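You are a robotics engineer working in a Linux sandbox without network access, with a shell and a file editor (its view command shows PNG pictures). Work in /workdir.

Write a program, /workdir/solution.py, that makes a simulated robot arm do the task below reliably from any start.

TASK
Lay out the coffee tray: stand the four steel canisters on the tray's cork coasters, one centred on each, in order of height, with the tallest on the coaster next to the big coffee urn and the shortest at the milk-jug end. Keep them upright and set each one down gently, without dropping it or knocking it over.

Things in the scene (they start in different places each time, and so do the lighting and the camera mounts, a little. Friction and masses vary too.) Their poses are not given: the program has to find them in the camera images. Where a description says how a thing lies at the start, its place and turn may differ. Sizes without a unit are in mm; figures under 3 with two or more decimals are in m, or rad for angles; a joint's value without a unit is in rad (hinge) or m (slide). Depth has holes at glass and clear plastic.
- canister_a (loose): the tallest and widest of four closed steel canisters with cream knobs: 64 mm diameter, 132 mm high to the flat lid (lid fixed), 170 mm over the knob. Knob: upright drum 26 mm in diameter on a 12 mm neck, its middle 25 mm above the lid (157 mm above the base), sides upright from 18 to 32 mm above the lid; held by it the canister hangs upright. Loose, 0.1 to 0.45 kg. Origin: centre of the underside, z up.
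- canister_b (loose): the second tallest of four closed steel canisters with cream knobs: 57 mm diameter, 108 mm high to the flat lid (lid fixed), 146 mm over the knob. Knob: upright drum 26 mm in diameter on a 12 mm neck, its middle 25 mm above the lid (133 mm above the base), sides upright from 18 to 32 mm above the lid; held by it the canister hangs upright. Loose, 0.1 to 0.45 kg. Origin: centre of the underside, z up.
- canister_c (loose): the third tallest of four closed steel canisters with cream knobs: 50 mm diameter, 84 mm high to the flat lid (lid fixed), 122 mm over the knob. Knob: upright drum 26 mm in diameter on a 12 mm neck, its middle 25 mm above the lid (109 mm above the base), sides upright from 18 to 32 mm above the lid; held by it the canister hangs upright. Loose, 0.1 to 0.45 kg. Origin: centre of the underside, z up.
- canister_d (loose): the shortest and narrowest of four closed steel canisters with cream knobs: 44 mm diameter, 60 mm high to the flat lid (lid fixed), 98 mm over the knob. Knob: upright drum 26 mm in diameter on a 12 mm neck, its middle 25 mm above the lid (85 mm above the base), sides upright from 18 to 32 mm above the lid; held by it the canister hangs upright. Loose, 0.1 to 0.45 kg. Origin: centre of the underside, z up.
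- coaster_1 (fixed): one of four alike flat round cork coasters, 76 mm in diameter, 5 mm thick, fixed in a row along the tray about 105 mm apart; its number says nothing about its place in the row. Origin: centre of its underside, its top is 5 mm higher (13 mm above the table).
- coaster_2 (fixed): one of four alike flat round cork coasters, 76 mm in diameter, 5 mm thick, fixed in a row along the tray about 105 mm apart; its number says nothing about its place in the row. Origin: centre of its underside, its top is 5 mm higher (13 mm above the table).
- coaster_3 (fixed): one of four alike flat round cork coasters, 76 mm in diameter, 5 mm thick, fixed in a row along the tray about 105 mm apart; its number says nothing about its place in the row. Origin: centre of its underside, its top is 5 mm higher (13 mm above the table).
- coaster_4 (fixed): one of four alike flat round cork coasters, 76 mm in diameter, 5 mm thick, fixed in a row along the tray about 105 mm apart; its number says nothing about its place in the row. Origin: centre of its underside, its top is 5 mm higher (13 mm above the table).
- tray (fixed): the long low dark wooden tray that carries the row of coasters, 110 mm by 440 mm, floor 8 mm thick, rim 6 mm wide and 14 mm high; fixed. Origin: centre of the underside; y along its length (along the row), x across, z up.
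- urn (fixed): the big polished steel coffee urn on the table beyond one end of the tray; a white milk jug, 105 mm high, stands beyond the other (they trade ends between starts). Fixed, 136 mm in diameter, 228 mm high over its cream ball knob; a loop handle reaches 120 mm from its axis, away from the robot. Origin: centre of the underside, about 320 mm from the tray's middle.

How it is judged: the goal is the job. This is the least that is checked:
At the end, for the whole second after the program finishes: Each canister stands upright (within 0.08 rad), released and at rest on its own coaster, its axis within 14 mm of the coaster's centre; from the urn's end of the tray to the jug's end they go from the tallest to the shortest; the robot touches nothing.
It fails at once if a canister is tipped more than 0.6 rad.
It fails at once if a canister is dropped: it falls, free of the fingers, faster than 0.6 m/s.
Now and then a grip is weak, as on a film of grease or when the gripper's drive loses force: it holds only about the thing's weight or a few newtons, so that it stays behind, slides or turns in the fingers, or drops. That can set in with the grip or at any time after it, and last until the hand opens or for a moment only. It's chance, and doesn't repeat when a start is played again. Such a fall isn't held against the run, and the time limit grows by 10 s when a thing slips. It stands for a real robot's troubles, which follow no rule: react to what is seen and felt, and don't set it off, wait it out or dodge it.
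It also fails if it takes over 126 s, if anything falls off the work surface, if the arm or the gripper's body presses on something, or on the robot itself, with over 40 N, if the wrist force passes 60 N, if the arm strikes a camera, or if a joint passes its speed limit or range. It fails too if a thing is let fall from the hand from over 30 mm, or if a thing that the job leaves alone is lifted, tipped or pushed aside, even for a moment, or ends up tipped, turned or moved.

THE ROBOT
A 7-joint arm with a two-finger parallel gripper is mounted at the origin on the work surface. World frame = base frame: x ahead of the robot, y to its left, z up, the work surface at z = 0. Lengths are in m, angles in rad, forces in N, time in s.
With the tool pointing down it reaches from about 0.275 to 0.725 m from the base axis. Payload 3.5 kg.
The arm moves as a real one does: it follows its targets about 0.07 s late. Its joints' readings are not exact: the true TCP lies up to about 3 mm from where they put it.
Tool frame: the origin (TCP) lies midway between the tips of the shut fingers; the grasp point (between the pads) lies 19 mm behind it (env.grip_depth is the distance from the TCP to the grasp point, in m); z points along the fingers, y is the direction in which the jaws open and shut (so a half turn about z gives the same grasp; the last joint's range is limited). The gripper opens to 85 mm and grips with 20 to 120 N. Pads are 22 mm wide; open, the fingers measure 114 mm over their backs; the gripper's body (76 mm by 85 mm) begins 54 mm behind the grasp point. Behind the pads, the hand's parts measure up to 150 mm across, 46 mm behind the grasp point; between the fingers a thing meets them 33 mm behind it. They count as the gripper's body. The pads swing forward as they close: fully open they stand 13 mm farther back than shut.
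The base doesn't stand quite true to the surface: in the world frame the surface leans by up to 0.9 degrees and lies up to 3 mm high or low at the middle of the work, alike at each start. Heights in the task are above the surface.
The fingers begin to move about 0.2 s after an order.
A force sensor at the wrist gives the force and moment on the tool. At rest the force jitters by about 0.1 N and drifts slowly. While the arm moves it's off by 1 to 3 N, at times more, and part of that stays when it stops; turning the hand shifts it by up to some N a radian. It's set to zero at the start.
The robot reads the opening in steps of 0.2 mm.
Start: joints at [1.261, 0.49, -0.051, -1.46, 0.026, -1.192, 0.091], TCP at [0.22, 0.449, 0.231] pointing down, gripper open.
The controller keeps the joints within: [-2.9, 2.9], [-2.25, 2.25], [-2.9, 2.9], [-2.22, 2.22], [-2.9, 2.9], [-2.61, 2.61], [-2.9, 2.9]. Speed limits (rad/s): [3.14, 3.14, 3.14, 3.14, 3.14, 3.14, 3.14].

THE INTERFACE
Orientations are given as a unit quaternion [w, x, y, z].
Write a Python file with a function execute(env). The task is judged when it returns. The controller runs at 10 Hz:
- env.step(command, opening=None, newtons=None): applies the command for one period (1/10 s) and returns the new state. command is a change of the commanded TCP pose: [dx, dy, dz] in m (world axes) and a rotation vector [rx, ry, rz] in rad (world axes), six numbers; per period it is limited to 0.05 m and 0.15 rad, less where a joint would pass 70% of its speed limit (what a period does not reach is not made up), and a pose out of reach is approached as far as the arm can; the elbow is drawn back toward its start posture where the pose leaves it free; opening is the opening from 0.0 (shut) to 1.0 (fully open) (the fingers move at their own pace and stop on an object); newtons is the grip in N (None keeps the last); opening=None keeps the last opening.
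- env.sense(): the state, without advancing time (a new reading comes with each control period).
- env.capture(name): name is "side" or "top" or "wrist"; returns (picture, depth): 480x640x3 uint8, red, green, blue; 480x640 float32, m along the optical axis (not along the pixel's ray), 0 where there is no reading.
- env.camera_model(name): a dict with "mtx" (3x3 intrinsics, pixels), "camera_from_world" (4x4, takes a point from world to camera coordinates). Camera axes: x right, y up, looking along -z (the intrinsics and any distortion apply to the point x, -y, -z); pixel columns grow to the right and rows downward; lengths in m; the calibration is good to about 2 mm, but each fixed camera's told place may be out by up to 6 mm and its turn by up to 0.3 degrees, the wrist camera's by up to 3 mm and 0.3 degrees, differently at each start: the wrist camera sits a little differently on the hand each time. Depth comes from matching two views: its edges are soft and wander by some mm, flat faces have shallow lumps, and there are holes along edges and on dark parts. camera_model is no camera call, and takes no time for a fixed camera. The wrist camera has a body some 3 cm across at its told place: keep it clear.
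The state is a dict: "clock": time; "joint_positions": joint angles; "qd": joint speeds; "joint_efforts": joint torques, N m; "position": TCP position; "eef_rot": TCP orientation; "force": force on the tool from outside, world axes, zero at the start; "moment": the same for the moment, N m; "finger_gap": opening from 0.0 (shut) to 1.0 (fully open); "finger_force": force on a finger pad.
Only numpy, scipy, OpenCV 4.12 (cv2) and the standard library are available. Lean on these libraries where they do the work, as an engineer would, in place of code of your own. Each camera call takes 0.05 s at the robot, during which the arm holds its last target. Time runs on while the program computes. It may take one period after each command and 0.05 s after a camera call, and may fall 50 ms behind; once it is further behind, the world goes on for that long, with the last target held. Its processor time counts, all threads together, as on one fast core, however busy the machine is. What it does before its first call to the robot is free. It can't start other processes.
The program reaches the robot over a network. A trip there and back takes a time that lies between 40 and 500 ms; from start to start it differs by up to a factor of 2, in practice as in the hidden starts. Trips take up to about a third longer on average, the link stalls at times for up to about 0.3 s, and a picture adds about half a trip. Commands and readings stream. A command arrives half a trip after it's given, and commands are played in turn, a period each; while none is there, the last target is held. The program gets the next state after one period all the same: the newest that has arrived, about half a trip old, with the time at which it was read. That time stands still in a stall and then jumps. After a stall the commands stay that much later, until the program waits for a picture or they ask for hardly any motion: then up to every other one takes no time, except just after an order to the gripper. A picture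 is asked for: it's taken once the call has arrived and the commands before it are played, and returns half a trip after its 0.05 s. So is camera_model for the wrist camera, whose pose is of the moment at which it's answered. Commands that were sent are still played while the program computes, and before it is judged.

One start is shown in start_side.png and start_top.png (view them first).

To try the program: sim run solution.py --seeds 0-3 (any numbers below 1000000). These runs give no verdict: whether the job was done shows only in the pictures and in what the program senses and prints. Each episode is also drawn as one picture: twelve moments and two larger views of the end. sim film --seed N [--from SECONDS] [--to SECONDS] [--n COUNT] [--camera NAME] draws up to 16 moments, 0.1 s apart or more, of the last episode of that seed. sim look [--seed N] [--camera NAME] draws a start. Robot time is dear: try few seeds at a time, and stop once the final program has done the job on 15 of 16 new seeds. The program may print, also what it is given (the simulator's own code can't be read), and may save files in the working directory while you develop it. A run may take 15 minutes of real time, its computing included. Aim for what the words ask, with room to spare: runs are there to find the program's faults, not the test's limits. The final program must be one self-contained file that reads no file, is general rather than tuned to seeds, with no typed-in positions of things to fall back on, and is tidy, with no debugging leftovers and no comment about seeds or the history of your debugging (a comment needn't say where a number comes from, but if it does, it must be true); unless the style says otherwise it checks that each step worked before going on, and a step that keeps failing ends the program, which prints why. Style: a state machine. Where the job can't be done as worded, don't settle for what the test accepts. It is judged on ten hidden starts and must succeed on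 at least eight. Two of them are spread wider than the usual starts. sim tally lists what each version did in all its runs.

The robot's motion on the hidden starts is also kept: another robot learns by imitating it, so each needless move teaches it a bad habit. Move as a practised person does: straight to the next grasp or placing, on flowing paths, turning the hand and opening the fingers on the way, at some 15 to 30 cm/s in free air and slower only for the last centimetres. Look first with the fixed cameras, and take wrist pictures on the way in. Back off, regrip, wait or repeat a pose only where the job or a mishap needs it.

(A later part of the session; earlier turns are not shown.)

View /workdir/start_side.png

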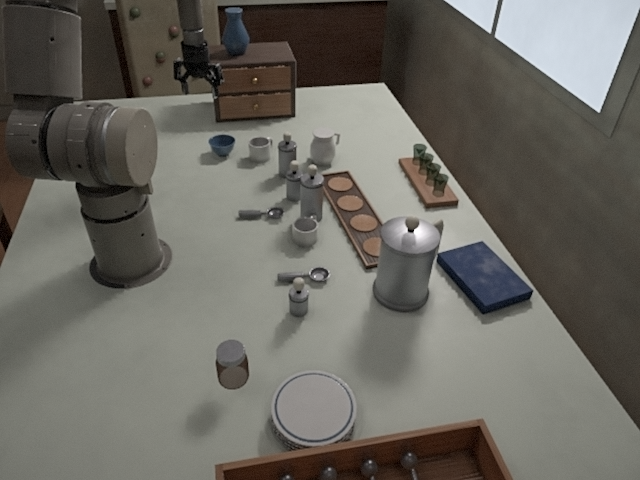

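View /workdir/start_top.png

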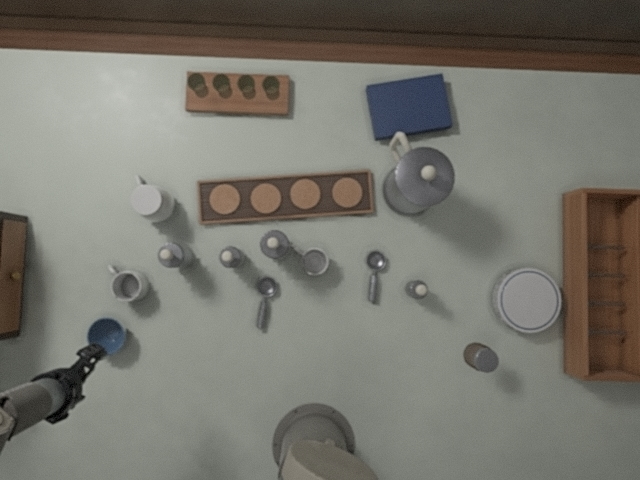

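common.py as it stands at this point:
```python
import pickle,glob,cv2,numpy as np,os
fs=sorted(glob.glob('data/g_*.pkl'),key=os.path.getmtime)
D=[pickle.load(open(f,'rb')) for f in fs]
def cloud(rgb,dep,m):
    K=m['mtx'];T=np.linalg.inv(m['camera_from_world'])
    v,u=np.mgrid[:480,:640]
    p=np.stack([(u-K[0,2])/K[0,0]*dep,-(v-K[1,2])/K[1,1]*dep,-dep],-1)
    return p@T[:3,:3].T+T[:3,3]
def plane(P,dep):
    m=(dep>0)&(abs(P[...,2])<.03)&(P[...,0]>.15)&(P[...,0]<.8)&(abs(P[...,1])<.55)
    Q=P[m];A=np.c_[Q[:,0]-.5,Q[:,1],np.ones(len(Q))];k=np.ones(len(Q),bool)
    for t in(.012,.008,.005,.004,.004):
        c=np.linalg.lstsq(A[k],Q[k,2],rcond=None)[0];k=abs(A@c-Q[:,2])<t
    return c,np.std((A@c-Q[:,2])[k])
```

```bash
cd /workdir; cat > solution.py <<'E'
"""Stand four canisters on the tray's coasters, the tallest next to the urn.

The fixed cameras give the layout and a height map for planning. On the way in,
one wrist picture corrects each grasp and one each placing; a third, taken while
the fingers open, checks the result. Job holds the state machine.
Units are m, rad, N and s. Poses are 4x4 matrices in the world frame.
"""
from dataclasses import dataclass
from enum import Enum, auto
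from itertools import combinations, product

import cv2
import numpy as np
from scipy import ndimage
from scipy.interpolate import BSpline
from scipy.optimize import least_squares
from scipy.spatial.transform import Rotation

# The things. Canisters: name, radius, height of the lid; tallest first.
CANISTERS = (("canister_a", 0.032, 0.132), ("canister_b", 0.0285, 0.108),
             ("canister_c", 0.025, 0.084), ("canister_d", 0.022, 0.060))
KNOB_RADIUS = 0.013
KNOB_TOP = 0.038                # above the lid
COASTER_RADIUS = 0.038
COASTER_TOP = 0.013             # above the table
COASTER_PITCH = 0.105
TRAY_HALF_SIZE = np.array([0.220, 0.055])
TRAY_RIM = 0.014
URN_FROM_TRAY = 0.320

# The robot.
PERIOD = 0.1
REACH = (0.28, 0.72)
STROKE = 0.085
PAD_HALF_WIDTH = 0.011
# The hand as upright columns: x and y in the tool frame, lower end above the TCP.
HAND_COLUMN_RADIUS = 0.018
HAND_COLUMNS = np.array(
    [(0.0, side * y, z) for side in (-1, 1)
     for y, z in ((0.024, 0.0), (0.042, 0.025), (0.057, 0.050))]
    + [(x, y, 0.070) for x in (-0.022, 0.022) for y in (-0.026, 0.026)]
    + [(0.050, -0.010, 0.115), (0.078, -0.010, 0.115)])

# Handling.
OPENING = 0.6
GRIP_FORCE = 30.0
HELD_GAP = (0.018, 0.032)       # finger gap that means the knob is in the hand
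TIPS_OVER_LID = 0.010
SIGHT_OVER_GRASP = 0.050
SIGHT_OVER_COASTER = 0.028
SEARCH_OVER_GRASP = 0.110
TRAVEL_SPEED = 0.28
CARRY_SPEED = 0.25
APPROACH_SPEED = 0.12
LOWERING_SPEED = 0.06
TOUCH_SPEED = 0.008
ACCELERATION = 0.6
TURN_SPEED = 1.0
TOUCH_FORCE = 4.0
BUMP_FORCE = 15.0
CENTRED_WITHIN = 0.006
UPRIGHT_WITHIN = 0.06
MAX_SETBACKS = 5                # per canister

# Perception and planning.
CELL = 0.004
MAP_CORNER = np.array([-0.1, -0.8])
MAP_SHAPE = (250, 400)
CUP_HEIGHT = 0.062              # assumed for clutter whose thin rim reads too low
WALL_BIAS = 0.003               # soft depth puts steep walls this far inside
# Clearance rules: sideways margin, upward margin, cost per m^2 of intrusion.
CLEARANCES = ((0.008, 0.008, 4000.0), (0.024, 0.022, 80.0))


# ---------------------------------------------------------------- geometry

def unit(vector):
    return vector / np.linalg.norm(vector)


def ring(count):
    angles = np.linspace(0, 2 * np.pi, count, endpoint=False)
    return np.c_[np.cos(angles), np.sin(angles)]


def make_pose(rotation, position):
    pose = np.eye(4)
    pose[:3, :3], pose[:3, 3] = rotation, position
    return pose


def into_frame(pose, points):
    return (points - pose[:3, 3]) @ pose[:3, :3]


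def hand_pose(position, up, yaw):
    """The hand pointing against `up`, its camera side facing along `yaw`."""
    across = unit(np.cross(-up, [np.cos(yaw), np.sin(yaw), 0.0]))
    return make_pose(np.c_[np.cross(across, -up), across, -up], position)


def yaw_of(pose):
    return np.arctan2(pose[1, 0], pose[0, 0])


def turn_between(start, end):
    return Rotation.from_matrix(end[:3, :3] @ start[:3, :3].T).as_rotvec()


def angle_between(a, b):
    return np.arccos(np.clip(a @ b, -1.0, 1.0))


def cell_of(xy):
    index = np.clip(((xy - MAP_CORNER) / CELL).astype(int), 0, np.array(MAP_SHAPE) - 1)
    return index[..., 0], index[..., 1]


CELL_XY = MAP_CORNER + (np.moveaxis(np.indices(MAP_SHAPE), 0, -1) + 0.5) * CELL


class Table:
    """The plane of the work surface, fitted to a view's points."""

    def __init__(self, points):
        points = points[(np.abs(points[:, 2]) < 0.03) & (points[:, 0] > 0.1)
                        & (np.hypot(points[:, 0], points[:, 1]) < REACH[1])]
        terms = np.c_[points[:, :2], np.ones(len(points))]
        keep = np.ones(len(points), bool)
        for band in (0.012, 0.008, 0.005, 0.004, 0.004):
            fit = np.linalg.lstsq(terms[keep], points[keep, 2], rcond=None)[0]
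            keep = np.abs(terms @ fit - points[:, 2]) < band
        self.slope, self.level = fit[:2], fit[2]
        self.up = unit(np.r_[-self.slope, 1.0])

    def point(self, xy, height=0.0):
        z = np.asarray(xy @ self.slope + self.level + height)
        return np.concatenate([xy, z[..., None]], axis=-1)

    def height(self, points):
        return points[..., 2] - points[..., :2] @ self.slope - self.level


class Tray:
    """The row of coasters; `coasters` holds their centres from the urn's end on."""

    def __init__(self, coasters):
        self.coasters = coasters

    def covers(self, xy, margin=0.0):
        along = unit(self.coasters[-1] - self.coasters[0])
        axes = np.array([along, [-along[1], along[0]]])
        local = (xy - self.coasters.mean(axis=0)) @ axes.T
        return np.all(np.abs(local) < TRAY_HALF_SIZE + margin, axis=-1)


@dataclass(eq=False)
class Canister:
    name: str
    radius: float
    height: float
    lid: np.ndarray = None      # centre of the lid
    axis: np.ndarray = None
    coaster: np.ndarray = None  # centre of the top of its coaster
    placed: bool = False
    setbacks: int = 0

    @property
    def base(self):
        return self.lid - self.height * self.axis


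# -------------------------------------------------------------- perception

class View:
    """A colour and depth picture, with the pose of the camera that took it."""

    def __init__(self, picture, depth, mtx, pose):
        self.picture, self.mtx, self.pose = picture, mtx, pose
        self.depth = np.where(depth > 0, depth, np.float32(np.nan))

    def points(self, stride=1, skip=None):
        """World points of the pixels that have depth and are not marked in `skip`."""
        usable = np.isfinite(self.depth) if skip is None else np.isfinite(self.depth) & ~skip
        rows, columns = (stride * i for i in np.nonzero(usable[::stride, ::stride]))
        depth, k = self.depth[rows, columns], self.mtx
        local = np.c_[(columns - k[0, 2]) / k[0, 0] * depth,
                      (k[1, 2] - rows) / k[1, 1] * depth, -depth]
        return local @ self.pose[:3, :3].T + self.pose[:3, 3]

    def project(self, points):
        """Column, row and depth at which world points appear."""
        local, k = into_frame(self.pose, points), self.mtx
        depth = -local[..., 2]
        return (k[0, 2] + k[0, 0] * local[..., 0] / depth,
                k[1, 2] - k[1, 1] * local[..., 1] / depth, depth)

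    def _sample(self, image, points):
        columns, rows, _ = self.project(points)
        return ndimage.map_coordinates(image, [rows, columns], output=float, order=1, cval=np.nan)

    def log_red(self, points):
        """Brightness at world points, on a scale in which shadows keep contrasts."""
        return np.log(self._sample(self.picture[..., 0], points) + 8.0)

    def seen_beyond(self, points):
        """How far past world points the camera sees; negative if they are hidden."""
        return self._sample(self.depth, points) - self.project(points)[2]


def height_map(points, table):
    """The highest reading in each cell; -inf where nothing was seen."""
    heights = np.full(MAP_SHAPE, -np.inf, np.float32)
    np.maximum.at(heights, cell_of(points[:, :2]), table.height(points).astype(np.float32))
    return heights


def find_lid(points, heights, table, tray, canister, near=None):
    """The lid centre of the knob-on-a-lid shape that has this canister's size, or None.

    `near` is an (xy, radius) pair that limits the search.
    """
    peaks = (heights == cv2.dilate(heights, np.ones((9, 9), np.uint8)))
    peaks &= np.abs(heights - canister.height - KNOB_TOP - COASTER_TOP / 2) < 0.02
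    best_error, best = 0.016, None
    for xy, peak in zip(CELL_XY[peaks], heights[peaks]):
        if near is not None and np.linalg.norm(xy - near[0]) > near[1]:
            continue
        local = points[(np.abs(points[:, 0] - xy[0]) < 0.06) & (np.abs(points[:, 1] - xy[1]) < 0.06)]
        level = table.height(local)
        knob = (level > peak - 0.010) & (np.linalg.norm(local[:, :2] - xy, axis=1) < 0.026)
        centre, top = local[knob, :2].mean(axis=0), np.percentile(level[knob], 75)
        spread = np.linalg.norm(local[:, :2] - centre, axis=1)
        lid = level[(spread > KNOB_RADIUS + 0.001) & (spread < canister.radius - 0.002)]
        around = level[np.abs(spread - canister.radius - 0.012) < 0.004]
        if len(lid) < 10 or len(around) < 10:
            continue
        expected = canister.height + COASTER_TOP * tray.covers(centre)
        error = abs(top - KNOB_TOP - expected) + 0.7 * abs(np.median(lid) - expected)
        if error < best_error and np.median(around) < expected - 0.035:
            best_error, best = error, table.point(centre, top - KNOB_TOP)
    return best


def fit_canister(points, eye, canister, lid, axis):
    """Refine a lid centre and axis on close-range points seen from `eye`, or None.

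    The knob's top gives the place, the lid the height and, with the wall, the lean.
    """
    points = points[np.linalg.norm(points - (lid - 0.3 * canister.height * axis), axis=1)
                    < 0.7 * canister.height + 0.04]
    wall_radius = canister.radius - WALL_BIAS

    def split(some, lid, axis):
        along = (some - lid) @ axis
        return along, some - lid - along[:, None] * axis

    def thin(some):
        return some[::max(1, len(some) // 150)]

    for band in (0.012, 0.005, 0.003):
        along, outward = split(points, lid, axis)
        spread = np.linalg.norm(outward, axis=1)
        facing = outward @ unit(split(eye[None], lid, axis)[1][0]) > 0.6 * spread
        top = (np.abs(along - KNOB_TOP) < band + 0.002) & (spread < KNOB_RADIUS + band)
        flat = (np.abs(along) < band) & (spread > KNOB_RADIUS) & (spread < wall_radius)
        wall = (facing & (np.abs(spread - wall_radius) < band + 0.003)
                & (along < -0.012) & (along > 0.012 - canister.height))
        if top.sum() < 60 or flat.sum() < 30:
            return None
        top &= along > np.percentile(along[top], 75) - 0.003
        knob, on_lid, on_wall = points[top].mean(axis=0), thin(points[flat]), thin(points[wall])

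        def model(values):
            axis = unit(np.r_[values[:2], 1.0])
            return knob - values[2] * axis, axis

        def misfit(values):
            lid, axis = model(values)
            return np.r_[(on_lid - lid) @ axis,
                         np.linalg.norm(split(on_wall, lid, axis)[1], axis=1) - wall_radius]

        fit = least_squares(misfit, np.r_[axis[:2] / axis[2], KNOB_TOP], loss="soft_l1",
                            f_scale=0.001, max_nfev=6)
        lid, axis = model(fit.x)
    return (lid, axis) if abs(fit.x[2] - KNOB_TOP) < 0.005 else None


def fit_coaster(view, table, centre):
    """Refine the centre of a coaster's top from the visible part of its rim, or None."""
    directions = ring(72)
    for search in (0.014, 0.005):
        radii = COASTER_RADIUS + np.arange(-search, search, 0.0005)
        height = table.height(centre)
        spokes = table.point(centre[:2] + directions[:, None] * radii[:, None], height)
        fall = -ndimage.gaussian_filter1d(view.log_red(spokes), 2.0, axis=1, order=1)
        fall = np.nan_to_num(fall)
        beyond = view.seen_beyond(spokes)
        fall[~(beyond > -0.012)] = 0.0
        rim = spokes[np.arange(len(spokes)), fall.argmax(axis=1), :2][fall.max(axis=1) > 0.02]
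        if len(rim) < 18:
            return None
        fit = least_squares(lambda xy: np.linalg.norm(rim - xy, axis=1) - COASTER_RADIUS,
                            centre[:2], loss="cauchy", f_scale=0.0007)
        centre = table.point(fit.x, height)
    return centre if np.sum(np.abs(fit.fun) < 0.0012) >= 18 else None


def find_tray(view, heights, table):
    """Four bright discs in a row, ordered from the end at which the urn stands, or None."""
    flat = np.nan_to_num(view.log_red(table.point(CELL_XY, COASTER_TOP)))
    slopes = np.gradient(cv2.GaussianBlur(flat, (0, 0), 0.7))
    strength = np.hypot(*slopes) + 0.05
    offsets = np.mgrid[-12:13, -12:13] * CELL
    distance = np.hypot(*offsets) + 1e-9
    rim = np.exp(-((distance - COASTER_RADIUS) / CELL) ** 2)
    score = -sum(cv2.filter2D(slope / strength, -1, rim / rim.sum() * offset / distance)
                 for slope, offset in zip(slopes, offsets))
    peaks = (score == cv2.dilate(score, np.ones((11, 11), np.uint8))) & (score > 0.35)
    peaks &= np.abs(heights - COASTER_TOP) < 0.012
    discs = CELL_XY[peaks][np.argsort(-score[peaks])[:8]]
    for row in map(np.array, combinations(discs, 4)):
        middle = row.mean(axis=0)
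        along = np.linalg.svd(row - middle)[2][0]
        row = row[np.argsort(row @ along)]
        even = middle + np.outer(np.arange(4) - 1.5, along) * COASTER_PITCH
        if np.linalg.norm(row - even, axis=1).max() > 0.03:
            continue
        tall = CELL_XY[(heights > 0.15) & (heights < 0.25)]
        bulk = [np.sum(np.linalg.norm(tall - middle - end * URN_FROM_TRAY * along, axis=1) < 0.09)
                for end in (-1, 1)]
        if max(bulk) < 2 * min(bulk) + 100:
            return None
        fits = [fit_coaster(view, table, table.point(xy, COASTER_TOP)) for xy in row]
        row = np.array([xy if fit is None else fit[:2] for xy, fit in zip(row, fits)])
        return Tray(row if bulk[0] > bulk[1] else row[::-1])
    return None


def map_clutter(top, side, table, tray, canisters):
    """Heights of everything but the canisters and the arm, erring on the high side."""
    skip = np.zeros(top.depth.shape, np.uint8)
    for canister in canisters:
        outline = [table.point(canister.lid[:2] + ring(16) * (radius + 0.008), height)
                   for radius, height in ((canister.radius, 0.0), (canister.radius, canister.height),
                                          (KNOB_RADIUS, canister.height + KNOB_TOP))]
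        pixels = np.stack(top.project(np.vstack(outline))[:2], axis=1)
        cv2.fillConvexPoly(skip, cv2.convexHull(pixels.round().astype(np.int32)), 1)
    seen = np.maximum(height_map(top.points(skip=skip > 0), table), 0.0)
    on_tray = tray.covers(CELL_XY, margin=0.012)
    pieces, count = ndimage.label((seen > 0.012) & ~on_tray, np.ones((3, 3)))
    labels = np.arange(count + 1)
    overlooked = np.zeros(MAP_SHAPE)
    overlooked[pieces > 0] = side.seen_beyond(table.point(CELL_XY[pieces > 0], 0.035)) > 0.015
    is_low = ndimage.mean(overlooked, pieces, labels) > 0.85
    is_speck = np.bincount(pieces.ravel()) < 5
    least = np.where(is_speck, 0.0, np.where(is_low, 0.022, CUP_HEIGHT))
    least[0] = 0.0
    heights = np.where((pieces > 0) | (seen > 0.03), np.maximum(seen, least[pieces]), 0.0)
    heights[on_tray] = np.maximum(heights[on_tray], TRAY_RIM)
    arm = ndimage.binary_dilation(seen > 0.26, iterations=12)
    heights[arm & (heights > 0.12) & (np.linalg.norm(CELL_XY - tray.coasters[0], axis=-1) > 0.27)] = 0.0
    return heights.astype(np.float32)


# ---------------------------------------------------------------- planning

class Planner:
    """Chooses hand turns and short, low, smooth paths over the height map."""

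    def __init__(self, table, clutter, map_shift, standing, carried=None):
        self.table, self.map_shift, self.carried = table, map_shift, carried
        heights = clutter.copy()
        for canister in standing:
            centre = tuple(int(i) for i in cell_of(canister.lid[:2] - map_shift))[::-1]
            lid = float(table.height(canister.lid))
            shape = np.zeros_like(heights)
            cv2.circle(shape, centre, round(canister.radius / CELL), lid, -1)
            cv2.circle(shape, centre, round(KNOB_RADIUS / CELL), lid + KNOB_TOP, -1)
            heights = np.maximum(heights, shape)
        self.grown = [(self._grow(heights, HAND_COLUMN_RADIUS + margin),
                       self._grow(heights, carried.radius + margin) if carried else None)
                      for margin, _, _ in CLEARANCES]

    @staticmethod
    def _grow(heights, radius):
        size = 2 * round(radius / CELL) + 1
        return cv2.dilate(heights, cv2.getStructuringElement(cv2.MORPH_ELLIPSE, (size, size)))

    def _floors(self, xy, yaw):
        """For each clearance rule: the lowest z allowed for the TCP, and the rule's cost."""
        on_map = xy - self.map_shift
        turned = np.exp(1j * yaw)[..., None] * (HAND_COLUMNS[:, 0] - 1j * HAND_COLUMNS[:, 1])
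        columns = cell_of(on_map[..., None, :] + np.stack([turned.real, turned.imag], axis=-1))
        for (for_hand, for_load), (_, margin, cost) in zip(self.grown, CLEARANCES):
            floor = (for_hand[columns] - HAND_COLUMNS[:, 2]).max(axis=-1)
            if self.carried:
                hanging = self.carried.height + TIPS_OVER_LID
                floor = np.maximum(floor, for_load[cell_of(on_map)] + hanging)
            yield self.table.point(xy, floor + margin)[..., 2], cost

    def choose_yaw(self, position, current):
        """The turn of the hand at `position` that is clear and needs little wrist motion."""
        outward = np.arctan2(position[1], position[0])
        yaws = outward + np.linspace(-1.8, 1.8, 49)
        total = 0.02 * ((yaws - current) ** 2 + (yaws - outward) ** 2)
        for floor, cost in self._floors(np.tile(position[:2], (len(yaws), 1)), yaws):
            total += 0.05 * cost * np.maximum(floor - position[2], 0.0)
        return yaws[total.argmin()]

    def path(self, start, end):
        """Points of the best spline that leaves `start` upward and comes down on `end`.

        Also returns the share of the hand's turn that is done at each point.
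        """
        knots = [0, 0, 0, 0, 1 / 3, 2 / 3, 1, 1, 1, 1]
        basis = BSpline.design_matrix(np.linspace(0, 1, 80), knots, 3).toarray()
        progress = basis @ [0, 0, 0.3, 0.7, 1, 1]
        share = progress ** 2 * (3 - 2 * progress)
        a, b = start[:3, 3], end[:3, 3]
        chord = (b - a)[:2]
        length = np.linalg.norm(chord)
        sideways = np.array([-chord[1], chord[0]]) / max(length, 0.2)
        bows = np.array(list(product(np.linspace(-0.12, 0.12, 7), repeat=2)))
        xy = a[:2] + progress[:, None] * chord + (bows @ basis[:, 2:4].T)[..., None] * sideways
        rises = np.array([0.012, 0.024, 0.036, 0.05, 0.065, 0.08, 0.1, 0.125, 0.15, 0.18, 0.22])
        z = np.array([basis @ [a[2], a[2] + up, a[2] + up, b[2] + down, b[2] + down, b[2]]
                      for up, down in product(rises, repeat=2)])
        yaw = yaw_of(start) + share * turn_between(start, end)[2]

        run = np.linalg.norm(np.gradient(xy, axis=1), axis=-1)[:, None]
        total = np.hypot(run, np.gradient(z, axis=1)).sum(axis=-1)
        total += 0.15 * np.abs(bows[:, :1] - bows[:, 1:])
        if self.carried:
            total += (z - min(a[2], b[2])) @ np.gradient(progress)
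        radius = np.linalg.norm(xy, axis=-1)
        total += np.abs(radius - np.clip(radius, *REACH)).sum(axis=-1)[:, None]
        for floor, cost in self._floors(xy, yaw):
            total += cost * (np.maximum(floor[:, None] - z, 0.0) * run).sum(axis=-1)
        bow, rise = np.unravel_index(total.argmin(), total.shape)
        return np.c_[xy[bow], z[rise]], share


def descent(start, end):
    """A nearly straight path whose sideways correction and turn come early."""
    progress = np.linspace(0, 1, 40)
    share = 1 - (1 - progress) ** 3
    return start[:3, 3] + np.c_[share, share, progress] * (end - start)[:3, 3], share


def timed_poses(start, end, path, speed, end_speed=0.0):
    """Poses along a path, one for each period, within the speed and acceleration limits."""
    points, share = path
    turn = turn_between(start, end)
    steps = np.maximum(np.linalg.norm(np.diff(points, axis=0), axis=1), 1e-7)
    distance = np.r_[0.0, np.cumsum(steps)]
    tangent = np.gradient(points, distance, axis=0)
    curvature = np.linalg.norm(np.gradient(tangent, distance, axis=0), axis=1)
    turning = np.linalg.norm(turn) * np.gradient(share, distance)
    limit = np.minimum(np.sqrt(1.5 * ACCELERATION / (curvature + 1e-6)), TURN_SPEED / (turning + 1e-6))
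    limit = np.minimum(limit, speed)
    limit[0], limit[-1] = 0.0, end_speed
    apart = np.abs(distance[:, None] - distance)
    speeds = np.sqrt((limit ** 2 + 2 * ACCELERATION * apart).min(axis=1))
    times = np.r_[0.0, np.cumsum(2 * steps / (speeds[1:] + speeds[:-1]))]
    ticks = np.linspace(0, times[-1], int(np.ceil(times[-1] / PERIOD)) + 1)[1:]
    positions = np.transpose([np.interp(ticks, times, coordinate) for coordinate in points.T])
    turns = Rotation.from_rotvec(np.outer(np.interp(ticks, times, share), turn)).as_matrix()
    return [make_pose(part @ start[:3, :3], position) for part, position in zip(turns, positions)]


# --------------------------------------------------------------- the robot

class Robot:
    """Keeps the commanded pose and the wrist camera's place on the hand."""

    def __init__(self, env):
        self.env = env
        self.state = env.sense()
        self.target = self.pose
        self.last_move = np.zeros(3)
        model = env.camera_model("wrist")
        self.wrist_mtx = model["mtx"]
        self.wrist_mount = np.linalg.inv(model["camera_from_world"] @ self.pose)

    @property
    def pose(self):
        w, x, y, z = self.state["eef_rot"]
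        return make_pose(Rotation.from_quat([x, y, z, w]).as_matrix(), self.state["position"])

    @property
    def gap(self):
        return self.state["finger_gap"] * STROKE

    @property
    def holds_knob(self):
        return HELD_GAP[0] < self.gap < HELD_GAP[1]

    @property
    def force(self):
        return np.array(self.state["force"])

    def step(self, target=None, opening=None):
        target = self.target if target is None else target
        self.last_move = (target - self.target)[:3, 3]
        command = np.r_[self.last_move, turn_between(self.target, target)]
        self.state = self.env.step(command, opening=opening, newtons=GRIP_FORCE)
        self.target = target

    def shifted(self, offset):
        return make_pose(self.target[:3, :3], self.target[:3, 3] + offset)

    def follow(self, poses, opening=None, stop=lambda: False):
        """Play poses in turn; False if `stop` ended that early."""
        for pose in poses:
            self.step(pose, opening)
            if stop():
                return False
        return True

    def move_straight(self, offset, speed):
        end = self.shifted(offset)
        self.follow(timed_poses(self.target, end, descent(self.target, end), speed))

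    def wait_for(self, condition, seconds):
        for _ in range(round(seconds / PERIOD)):
            if condition():
                break
            self.step()
        return condition()

    def fixed_view(self, name):
        model = self.env.camera_model(name)
        return View(*self.env.capture(name), model["mtx"], np.linalg.inv(model["camera_from_world"]))

    def wrist_view(self):
        """A wrist picture. The arm rests for it, which shows any drift of the commanded pose."""
        picture, depth = self.env.capture("wrist")
        self.state = self.env.sense()
        pose = self.pose
        drifted = (np.linalg.norm((pose - self.target)[:3, 3]) > 0.003
                   or np.linalg.norm(turn_between(self.target, pose)) > 0.008)
        if drifted:
            self.wait_for(lambda: np.abs(self.state["qd"]).max() < 0.03, 0.5)
            self.target = self.pose
        return View(picture, depth, self.wrist_mtx, pose @ self.wrist_mount)

    def scene_points(self, view):
        """The points of a wrist view, without those on the hand itself."""
        points = view.points(stride=2)
        local = into_frame(view.pose @ np.linalg.inv(self.wrist_mount), points)
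        on_hand = (local[:, 2] < 0.003) & (np.abs(local[:, 1]) > self.gap / 2 - 0.001)
        return points[~on_hand & (local[:, 2] > -0.045)]

    def calibrate_wrist(self):
        """Correct the camera's told place by where it sees the open fingers' pads."""
        view = View(*self.env.capture("wrist"), self.wrist_mtx, self.wrist_mount)
        x, y, z = view.points().T
        pads = (z > -0.040) & (z < -0.018) & (np.abs(x) < 0.025)
        left, right = y[pads & (y < 0)], y[pads & (y > 0)]
        if min(len(left), len(right)) > 500:
            error = np.array([np.percentile(x[pads], 85) - PAD_HALF_WIDTH,
                              (np.percentile(left, 90) + np.percentile(right, 10)) / 2])
            self.wrist_mount[:2, 3] -= np.clip(error, -0.004, 0.004)


# ------------------------------------------------------- the state machine

class State(Enum):
    SURVEY = auto()
    REACH = auto()
    SIGHT_KNOB = auto()
    GRASP = auto()
    CARRY = auto()
    SIGHT_COASTER = auto()
    SET_DOWN = auto()
    RELEASE = auto()
    WITHDRAW = auto()
    SEARCH = auto()
    RESURVEY = auto()
    DONE = auto()
    FAILED = auto()


class Job:
    """Each state is a method that does one step, checks it and returns the next state."""

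    def __init__(self, env):
        self.robot = Robot(env)
        self.canisters = [Canister(*size) for size in CANISTERS]
        self.lookout = self.robot.pose      # where the arm hides nothing from the fixed cameras
        self.table = self.tray = self.clutter = None
        self.map_shift = None               # from the top camera's frame to the hand's
        self.goal = None                    # the pose in which the next descent ends

    def run(self):
        state = State.SURVEY
        while state not in (State.DONE, State.FAILED):
            state = getattr(self, state.name.lower())()
        if state is State.DONE:
            print("Done: all four canisters stand on their coasters.")

    @property
    def canister(self):
        """The one being worked on: the tallest that is not yet in place."""
        return next((canister for canister in self.canisters if not canister.placed), None)

    def setback(self, reason, next_state):
        canister = self.canister
        canister.setbacks += 1
        if canister.setbacks > MAX_SETBACKS:
            print(f"Giving up at {canister.name}: {reason}.")
            return State.FAILED
        print(f"{self.robot.state['clock']:.1f} s, {canister.name}: {reason}; trying again.")
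        return next_state

    def planner(self, without=None, carried=None):
        standing = [canister for canister in self.canisters if canister not in (without, carried)]
        shift = np.zeros(2) if self.map_shift is None else self.map_shift
        return Planner(self.table, self.clutter, shift, standing, carried)

    def pose_above(self, position, rise):
        """An upright pose over `position`, turned so that the hand is clear down there."""
        yaw = self.planner(without=self.canister).choose_yaw(position, yaw_of(self.robot.target))
        return hand_pose(position + rise * self.table.up, self.table.up, yaw)

    def travel(self, end, carried=None):
        """Move to `end` over the clutter; False if the load was lost or the hand was bumped."""
        robot = self.robot
        start, resting = robot.target, robot.force
        path = self.planner(carried=carried).path(start, end)
        if carried:
            return robot.follow(timed_poses(start, end, path, CARRY_SPEED),
                                stop=lambda: not robot.holds_knob)
        return robot.follow(timed_poses(start, end, path, TRAVEL_SPEED), OPENING,
                            stop=lambda: np.linalg.norm(robot.force - resting) > BUMP_FORCE)

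    def sight(self, within):
        """Find the canister in a wrist picture, `within` some distance of its last place."""
        canister = self.canister
        view = self.robot.wrist_view()
        points = self.robot.scene_points(view)
        lid = find_lid(points, height_map(points, self.table), self.table, self.tray, canister,
                       near=(canister.lid[:2], within))
        if lid is None:
            return None
        return fit_canister(points, view.pose[:3, 3], canister, lid, self.table.up)

    def align_map(self, shift):
        """Move all that the top camera found by its error, as the wrist camera shows it."""
        self.map_shift = shift
        self.tray.coasters += shift
        for canister in self.canisters:
            canister.lid[:2] += shift
            canister.coaster[:2] += shift

    def lose(self, reason):
        """The knob left the fingers: brake upward, clear of it, and go looking."""
        robot, canister = self.robot, self.canister
        canister.lid = self.table.point(robot.pose[:2, 3], canister.height)
        drift = robot.last_move * [1, 1, 0]
        for share in (0.6, 0.25):
            robot.step(robot.shifted(share * drift + 0.01 * self.table.up), OPENING)
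        return self.setback(reason, State.SEARCH)

    # The usual course.

    def survey(self):
        robot = self.robot
        top, side = robot.fixed_view("top"), robot.fixed_view("side")
        points = top.points()
        self.table = Table(points[::23])
        heights = height_map(points, self.table)
        self.tray = find_tray(top, heights, self.table)
        if self.tray is None:
            return self.setback("the coasters and the urn were not found", State.SURVEY)
        for canister, coaster in zip(self.canisters, self.tray.coasters):
            canister.coaster = self.table.point(coaster, COASTER_TOP)
            canister.lid = find_lid(points, heights, self.table, self.tray, canister)
            canister.axis = self.table.up
            if canister.lid is None:
                return self.setback(f"{canister.name} was not found", State.SURVEY)
        self.clutter = map_clutter(top, side, self.table, self.tray, self.canisters)
        robot.calibrate_wrist()
        return State.REACH

    def reach(self):
        canister = self.canister
        grasp = canister.lid + TIPS_OVER_LID * canister.axis
        if not self.travel(self.pose_above(grasp, SIGHT_OVER_GRASP)):
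            return self.setback("the hand bumped into something", State.SEARCH)
        return State.SIGHT_KNOB

    def sight_knob(self):
        canister = self.canister
        found = self.sight(within=0.035)
        if found is None:
            return self.setback("it is not where it was seen", State.SEARCH)
        lid, axis = found
        if self.map_shift is None:
            self.align_map((lid - canister.lid)[:2])
        leans = angle_between(axis, self.table.up) > UPRIGHT_WITHIN
        knob = lid + KNOB_TOP * axis
        canister.axis = axis if leans else self.table.up
        canister.lid = knob - KNOB_TOP * canister.axis
        self.goal = hand_pose(canister.lid + TIPS_OVER_LID * canister.axis, canister.axis,
                              yaw_of(self.robot.target))
        return State.GRASP

    def grasp(self):
        robot = self.robot
        start, resting = robot.target, robot.force
        poses = timed_poses(start, self.goal, descent(start, self.goal), APPROACH_SPEED)
        if not robot.follow(poses[:-1], stop=lambda: robot.force[2] - resting[2] > BUMP_FORCE):
            return self.setback("the fingers met something on the way down", State.SEARCH)
        robot.step(poses[-1], opening=0.0)
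        firm = robot.wait_for(lambda: robot.state["finger_force"] > 0.6 * GRIP_FORCE, 1.2)
        if not (firm and robot.holds_knob):
            robot.step(opening=OPENING)
            robot.wait_for(lambda: robot.gap > 0.8 * OPENING * STROKE, 1.2)
            return self.setback("no firm grip on the knob", State.REACH)
        return State.CARRY

    def carry(self):
        canister = self.canister
        placing = canister.coaster + (canister.height + TIPS_OVER_LID) * self.table.up
        if not self.travel(self.pose_above(placing, SIGHT_OVER_COASTER), carried=canister):
            return self.lose("it slipped out of the fingers")
        return State.SIGHT_COASTER

    def sight_coaster(self):
        robot, canister, table = self.robot, self.canister, self.table
        view = robot.wrist_view()
        if not robot.holds_knob:
            return self.lose("it slipped out of the fingers")
        hand = view.pose @ np.linalg.inv(robot.wrist_mount)
        points = robot.scene_points(view)
        self.sight_coaster_top(view, points)
        held = self.sight_load(hand, view, points)
        if held is None:
            return self.setback("it could not be made out in the hand", State.SIGHT_COASTER)
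        canister.lid, canister.axis = held
        # A canister that has turned in the fingers is righted about its base.
        righting = np.eye(3)
        if angle_between(canister.axis, table.up) > UPRIGHT_WITHIN:
            righting = Rotation.align_vectors(table.up, canister.axis)[0].as_matrix()
        else:
            canister.lid += KNOB_TOP * (canister.axis - table.up)
            canister.axis = table.up
        self.goal = make_pose(righting @ hand[:3, :3],
                              canister.coaster + righting @ (hand[:3, 3] - canister.base))
        return State.SET_DOWN

    def sight_coaster_top(self, view, points):
        """Refine the coaster's level and centre; the survey's stand where it is hidden."""
        canister, table = self.canister, self.table
        near = points[np.linalg.norm(points - canister.coaster, axis=1) < 0.15]
        levels = table.height(near)
        apart = np.linalg.norm(near[:, None, :2] - self.tray.coasters, axis=-1).min(axis=1)
        on_cork = (apart < COASTER_RADIUS - 0.005) & (np.abs(levels - COASTER_TOP) < 0.012)
        if on_cork.sum() > 50:
            canister.coaster = table.point(canister.coaster[:2], np.median(levels[on_cork]))
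        centre = fit_coaster(view, table, canister.coaster)
        if centre is not None:
            canister.coaster = centre

    def sight_load(self, hand, view, points):
        """Lid centre and axis of the canister in the hand, however far it has slid."""
        local = into_frame(hand, points)
        knob = local[(np.abs(local[:, :2]) < 0.009).all(axis=1) & (local[:, 2] < 0.01), 2]
        if len(knob) < 30:
            return None
        lid = hand[:3, 3] + (np.percentile(knob, 25) + KNOB_TOP) * hand[:3, 2]
        return fit_canister(points, view.pose[:3, 3], self.canister, lid, -hand[:3, 2])

    def set_down(self):
        robot, up = self.robot, self.table.up
        start, resting = robot.target, robot.force
        near = make_pose(self.goal[:3, :3], self.goal[:3, 3] + 0.002 * up)
        poses = timed_poses(start, near, descent(start, near), LOWERING_SPEED, TOUCH_SPEED)
        poses += [make_pose(near[:3, :3], near[:3, 3] - depth * up)
                  for depth in np.arange(1, 11) * TOUCH_SPEED * PERIOD]
        robot.follow(poses, stop=lambda: (robot.force - resting) @ up > TOUCH_FORCE
                     or not robot.holds_knob)
        if not robot.holds_knob:
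            return self.lose("it slipped out of the fingers")
        if (robot.pose - self.goal)[:3, 3] @ up > 0.006:
            robot.move_straight(0.015 * up, LOWERING_SPEED)
            return self.setback("it touched down too early", State.SIGHT_COASTER)
        return State.RELEASE

    def release(self):
        robot, canister, table = self.robot, self.canister, self.table
        robot.step(opening=OPENING)
        if not robot.wait_for(lambda: robot.gap > HELD_GAP[1], 1.5):
            return self.setback("the fingers did not open", State.RELEASE)
        view = robot.wrist_view()
        canister.lid, canister.axis = canister.coaster + canister.height * table.up, table.up
        found = fit_canister(robot.scene_points(view), view.pose[:3, 3], canister,
                             canister.lid, canister.axis)
        if found is None:
            return self.setback("it is not standing on its coaster", State.SEARCH)
        lid, axis = found
        if (np.linalg.norm(lid - canister.lid) > CENTRED_WITHIN
                or angle_between(axis, table.up) > UPRIGHT_WITHIN):
            canister.lid = lid
            return self.setback("it stands askew or off centre", State.REACH)
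        canister.placed = True
        return State.REACH if self.canister else State.WITHDRAW

    def withdraw(self):
        self.robot.move_straight(0.07 * self.table.up, TRAVEL_SPEED)
        return State.DONE

    # After a mishap.

    def search(self):
        """Look down from higher up on the place where the canister was lost."""
        canister = self.canister
        over = self.table.point(canister.lid[:2], canister.height + TIPS_OVER_LID + SEARCH_OVER_GRASP)
        self.travel(hand_pose(over, self.table.up, yaw_of(self.robot.target)))
        found = self.sight(within=0.2)
        if found is None:
            return State.RESURVEY
        canister.lid, canister.axis = found
        return State.REACH

    def resurvey(self):
        """Clear the top camera's view and look for the canister all over the table."""
        canister = self.canister
        self.travel(self.lookout)
        points = self.robot.fixed_view("top").points()
        table = Table(points[::23])
        lid = find_lid(points, height_map(points, table), table, self.tray, canister)
        if lid is None:
            print(f"Giving up: {canister.name} is not standing upright anywhere in view.")
            return State.FAILED
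        shift = 0.0 if self.map_shift is None else self.map_shift
        canister.lid, canister.axis = self.table.point(lid[:2] + shift, table.height(lid)), self.table.up
        return State.REACH


def execute(env):
    Job(env).run()
E
cat > t6.py <<'E'
from common import D
from solution import *
import time,pickle
np.set_printoptions(precision=1,suppress=True,linewidth=200)
class Env:
    def __init__(s,d): s.d=d
    def sense(s): return s.d['s']
    def camera_model(s,n): return s.d[n][2]
    def capture(s,n): return s.d[n][:2]
ims=[]
for d in D:
    j=Job(Env(d));t=time.process_time();st=j.survey();t=time.process_time()-t
    print(st,round(t,3),[c.lid*1e3 for c in j.canisters],j.tray.coasters.ravel()*1e3)
    im=cv2.applyColorMap(np.clip(j.clutter/.23*255,0,255).astype('u1'),cv2.COLORMAP_TURBO);im=cv2.resize(im,None,fx=2,fy=2,interpolation=0)
    px=lambda p:((p[...,:2]-MAP_CORNER)/CELL*2)[...,::-1].astype(np.int32)
    out=[]
    for c in j.canisters: cv2.circle(im,tuple(px(c.lid).tolist()),int(c.radius/CELL*2),(255,255,255),1)
    for c in j.canisters:
        t=time.process_time()
        g=c.lid+TIPS_OVER_LID*c.axis;e=j.pose_above(g,.05);p=j.planner().path(j.robot.target,e);n1=len(timed_poses(j.robot.target,e,p,.28));cv2.polylines(im,[px(p[0])],0,(0,255,0));z1=p[0][:,2].max()
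        t=time.process_time()-t
        j.robot.target=hand_pose(g,c.axis,yaw_of(e))
        g=c.coaster+(c.height+.01)*c.axis;e2=j.pose_above(g,.028);p=j.planner(carried=c).path(j.robot.target,e2);n2=len(timed_poses(j.robot.target,e2,p,.25));cv2.polylines(im,[px(p[0])],0,(0,255,255))
        out.append('%dms z%d y%d n%d | base%d y%d n%d'%(t*1e3,z1*1e3,np.degrees(yaw_of(e)),n1,(p[0][:,2].max()-c.height-.01)*1e3,np.degrees(yaw_of(e2)),n2))
        j.robot.target=hand_pose(g,c.axis,yaw_of(e2));c.lid=c.coaster+c.height*c.axis;c.placed=True
    print('   ',out);ims.append(im[::-1,::-1][:420,80:720])
cv2.imwrite('m1.png',np.vstack([np.hstack(ims[i:i+3]) for i in (0,3,6,9)]))
E
OMP_NUM_THREADS=1 OPENBLAS_NUM_THREADS=1 python3 t6.py
```

View /workdir/m1.png

```text
State.REACH 0.244 [array([458.1, 374.7, 134.8]), array([490.9, 192. , 109.8]), array([457.1, -41.3,  84.9]), array([ 452.8, -171.4,   63.6])] [ 648.9   77.8  639.7  -35.1  624.4 -131.8  610.7 -231.6]
    ['17ms z235 y52 n15 | base160 y28 n26', '15ms z249 y25 n17 | base52 y9 n17', '15ms z225 y3 n17 | base54 y26 n14', '15ms z201 y5 n17 | base53 y17 n13']
State.REACH 0.184 [array([476.3,  40.3, 124.4]), array([ 364.4, -383.3,  100.5]), array([523.9, -42.7,  76.3]), array([463.7, 328.4,  55.4])] [634.6 227.5 650.8 126.4 659.   21.9 674.3 -84.4]
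    ['20ms z235 y34 n23 | base47 y28 n16', '18ms z316 y-7 n34 | base56 y-32 n30', '15ms z218 y-17 n17 | base46 y-23 n13', '15ms z217 y-29 n23 | base57 y-20 n25']
State.REACH 0.152 [array([398.5, 158. , 135.6]), array([ 348.4, -249.1,  113.3]), array([ 498.9, -119.4,   88.3]), array([547.2, 296.5,  62.1])] [ 625.9   40.5  626.4  -66.9  626.8 -168.5  628.3 -277. ]
    ['17ms z235 y43 n18 | base56 y25 n17', '14ms z275 y-5 n24 | base68 y-27 n21', '17ms z228 y-22 n16 | base57 y-32 n13', '16ms z255 y-10 n28 | base127 y-15 n34']
State.REACH 0.172 [array([ 434.1, -223.5,  134.1]), array([417.5, 129.5, 110.8]), array([428.5, -77.3,  83.8]), array([379.7, 292.5,  62.9])] [569.6 236.7 558.  125.  545.2  18.5 537.5 -81.3]
    ['19ms z235 y20 n31 | base55 y22 n26', '16ms z250 y21 n17 | base55 y16 n13', '15ms z249 y2 n19 | base55 y10 n13', '17ms z226 y24 n21 | base56 y30 n23']
State.REACH 0.217 [array([367.2, 266.8, 130.6]), array([541.9,  20.5, 103.2]), array([ 432.5, -331. ,   81.2]), array([418.7, 196.1,  57.6])] [ 676.   154.7  680.7   40.6  692.5  -61.7  695.4 -163.2]
    ['20ms z235 y48 n14 | base75 y30 n22', '17ms z247 y15 n17 | base51 y24 n13', '17ms z269 y-7 n26 | base202 y-22 n29', '16ms z222 y0 n23 | base95 y-21 n26']
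State.REACH 0.157 [array([ 442.1, -137.9,  128.5]), array([450.9,  84.4, 102.1]), array([ 373.8, -231.5,   80.3]), array([398.3, 326. ,  55.7])] [ 644.5 -189.8  630.   -80.4  628.8   17.2  616.4  126.2]
    ['17ms z235 y21 n28 | base48 y0 n15', '15ms z267 y6 n22 | base57 y-15 n17', '15ms z243 y-23 n21 | base48 y-41 n21', '15ms z218 y0 n23 | base48 y-1 n18']
State.REACH 0.179 [array([ 444.9, -226.4,  137.7]), array([503.3, 303.4, 111.4]), array([453.7, 188.7,  90.2]), array([ 377.2, -346.8,   68.9])] [ 600.7   85.3  591.1  -21.1  588.2 -119.   574.9 -222. ]
    ['18ms z235 y20 n31 | base59 y12 n20', '16ms z279 y-3 n20 | base172 y23 n26', '15ms z254 y22 n20 | base97 y40 n22', '15ms z230 y0 n21 | base72 y-29 n16']
State.REACH 0.155 [array([508.7,  48.1, 128.8]), array([ 343.4, -294.8,  109.3]), array([442.1, -23.1,  85.5]), array([ 214.2, -641.3,   55.9])] [ 633.5  183.2  644.3   71.   653.   -34.1  667.8 -136.2]
    ['17ms z235 y35 n23 | base92 y24 n17', '16ms z319 y-6 n31 | base49 y-15 n25', '15ms z245 y-7 n19 | base64 y-28 n18', '15ms z271 y27 n37 | base200 y31 n39']
State.REACH 0.189 [array([432.8, 221.2, 132.5]), array([554. , -33.5, 108.5]), array([ 535. , -157.4,   85.9]), array([519.4, 114.6,  62.7])] [ 663.8 -104.5  660.1    0.9  661.1  107.8  674.2  212. ]
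    ['19ms z235 y44 n17 | base95 y16 n25', '16ms z251 y5 n16 | base55 y38 n13', '16ms z227 y9 n17 | base54 y22 n19', '17ms z202 y16 n16 | base66 y17 n15']
State.REACH 0.174 [array([535. , -16.1, 129.8]), array([ 466.6, -222.8,  107.5]), array([483.8, 129.2,  81.9]), array([ 649.2, -676.8,   48.9])] [ 667.2  149.7  673.3   35.1  684.8  -71.3  690.  -162.8]
    ['18ms z235 y32 n25 | base93 y21 n17', '15ms z293 y-4 n25 | base52 y-14 n20', '15ms z223 y2 n17 | base88 y-23 n20', '14ms z272 y-123 n34 | base194 y-69 n35']
0.0 s, canister_a: canister_c was not found; trying again.
Traceback (most recent call last):
  File "/workdir/t6.py", line 13, in <module>
    print(st,round(t,3),[c.lid*1e3 for c in j.canisters],j.tray.coasters.ravel()*1e3)
                         ~~~~~^~~~
TypeError: unsupported operand type(s) for *: 'NoneType' and 'float'
```

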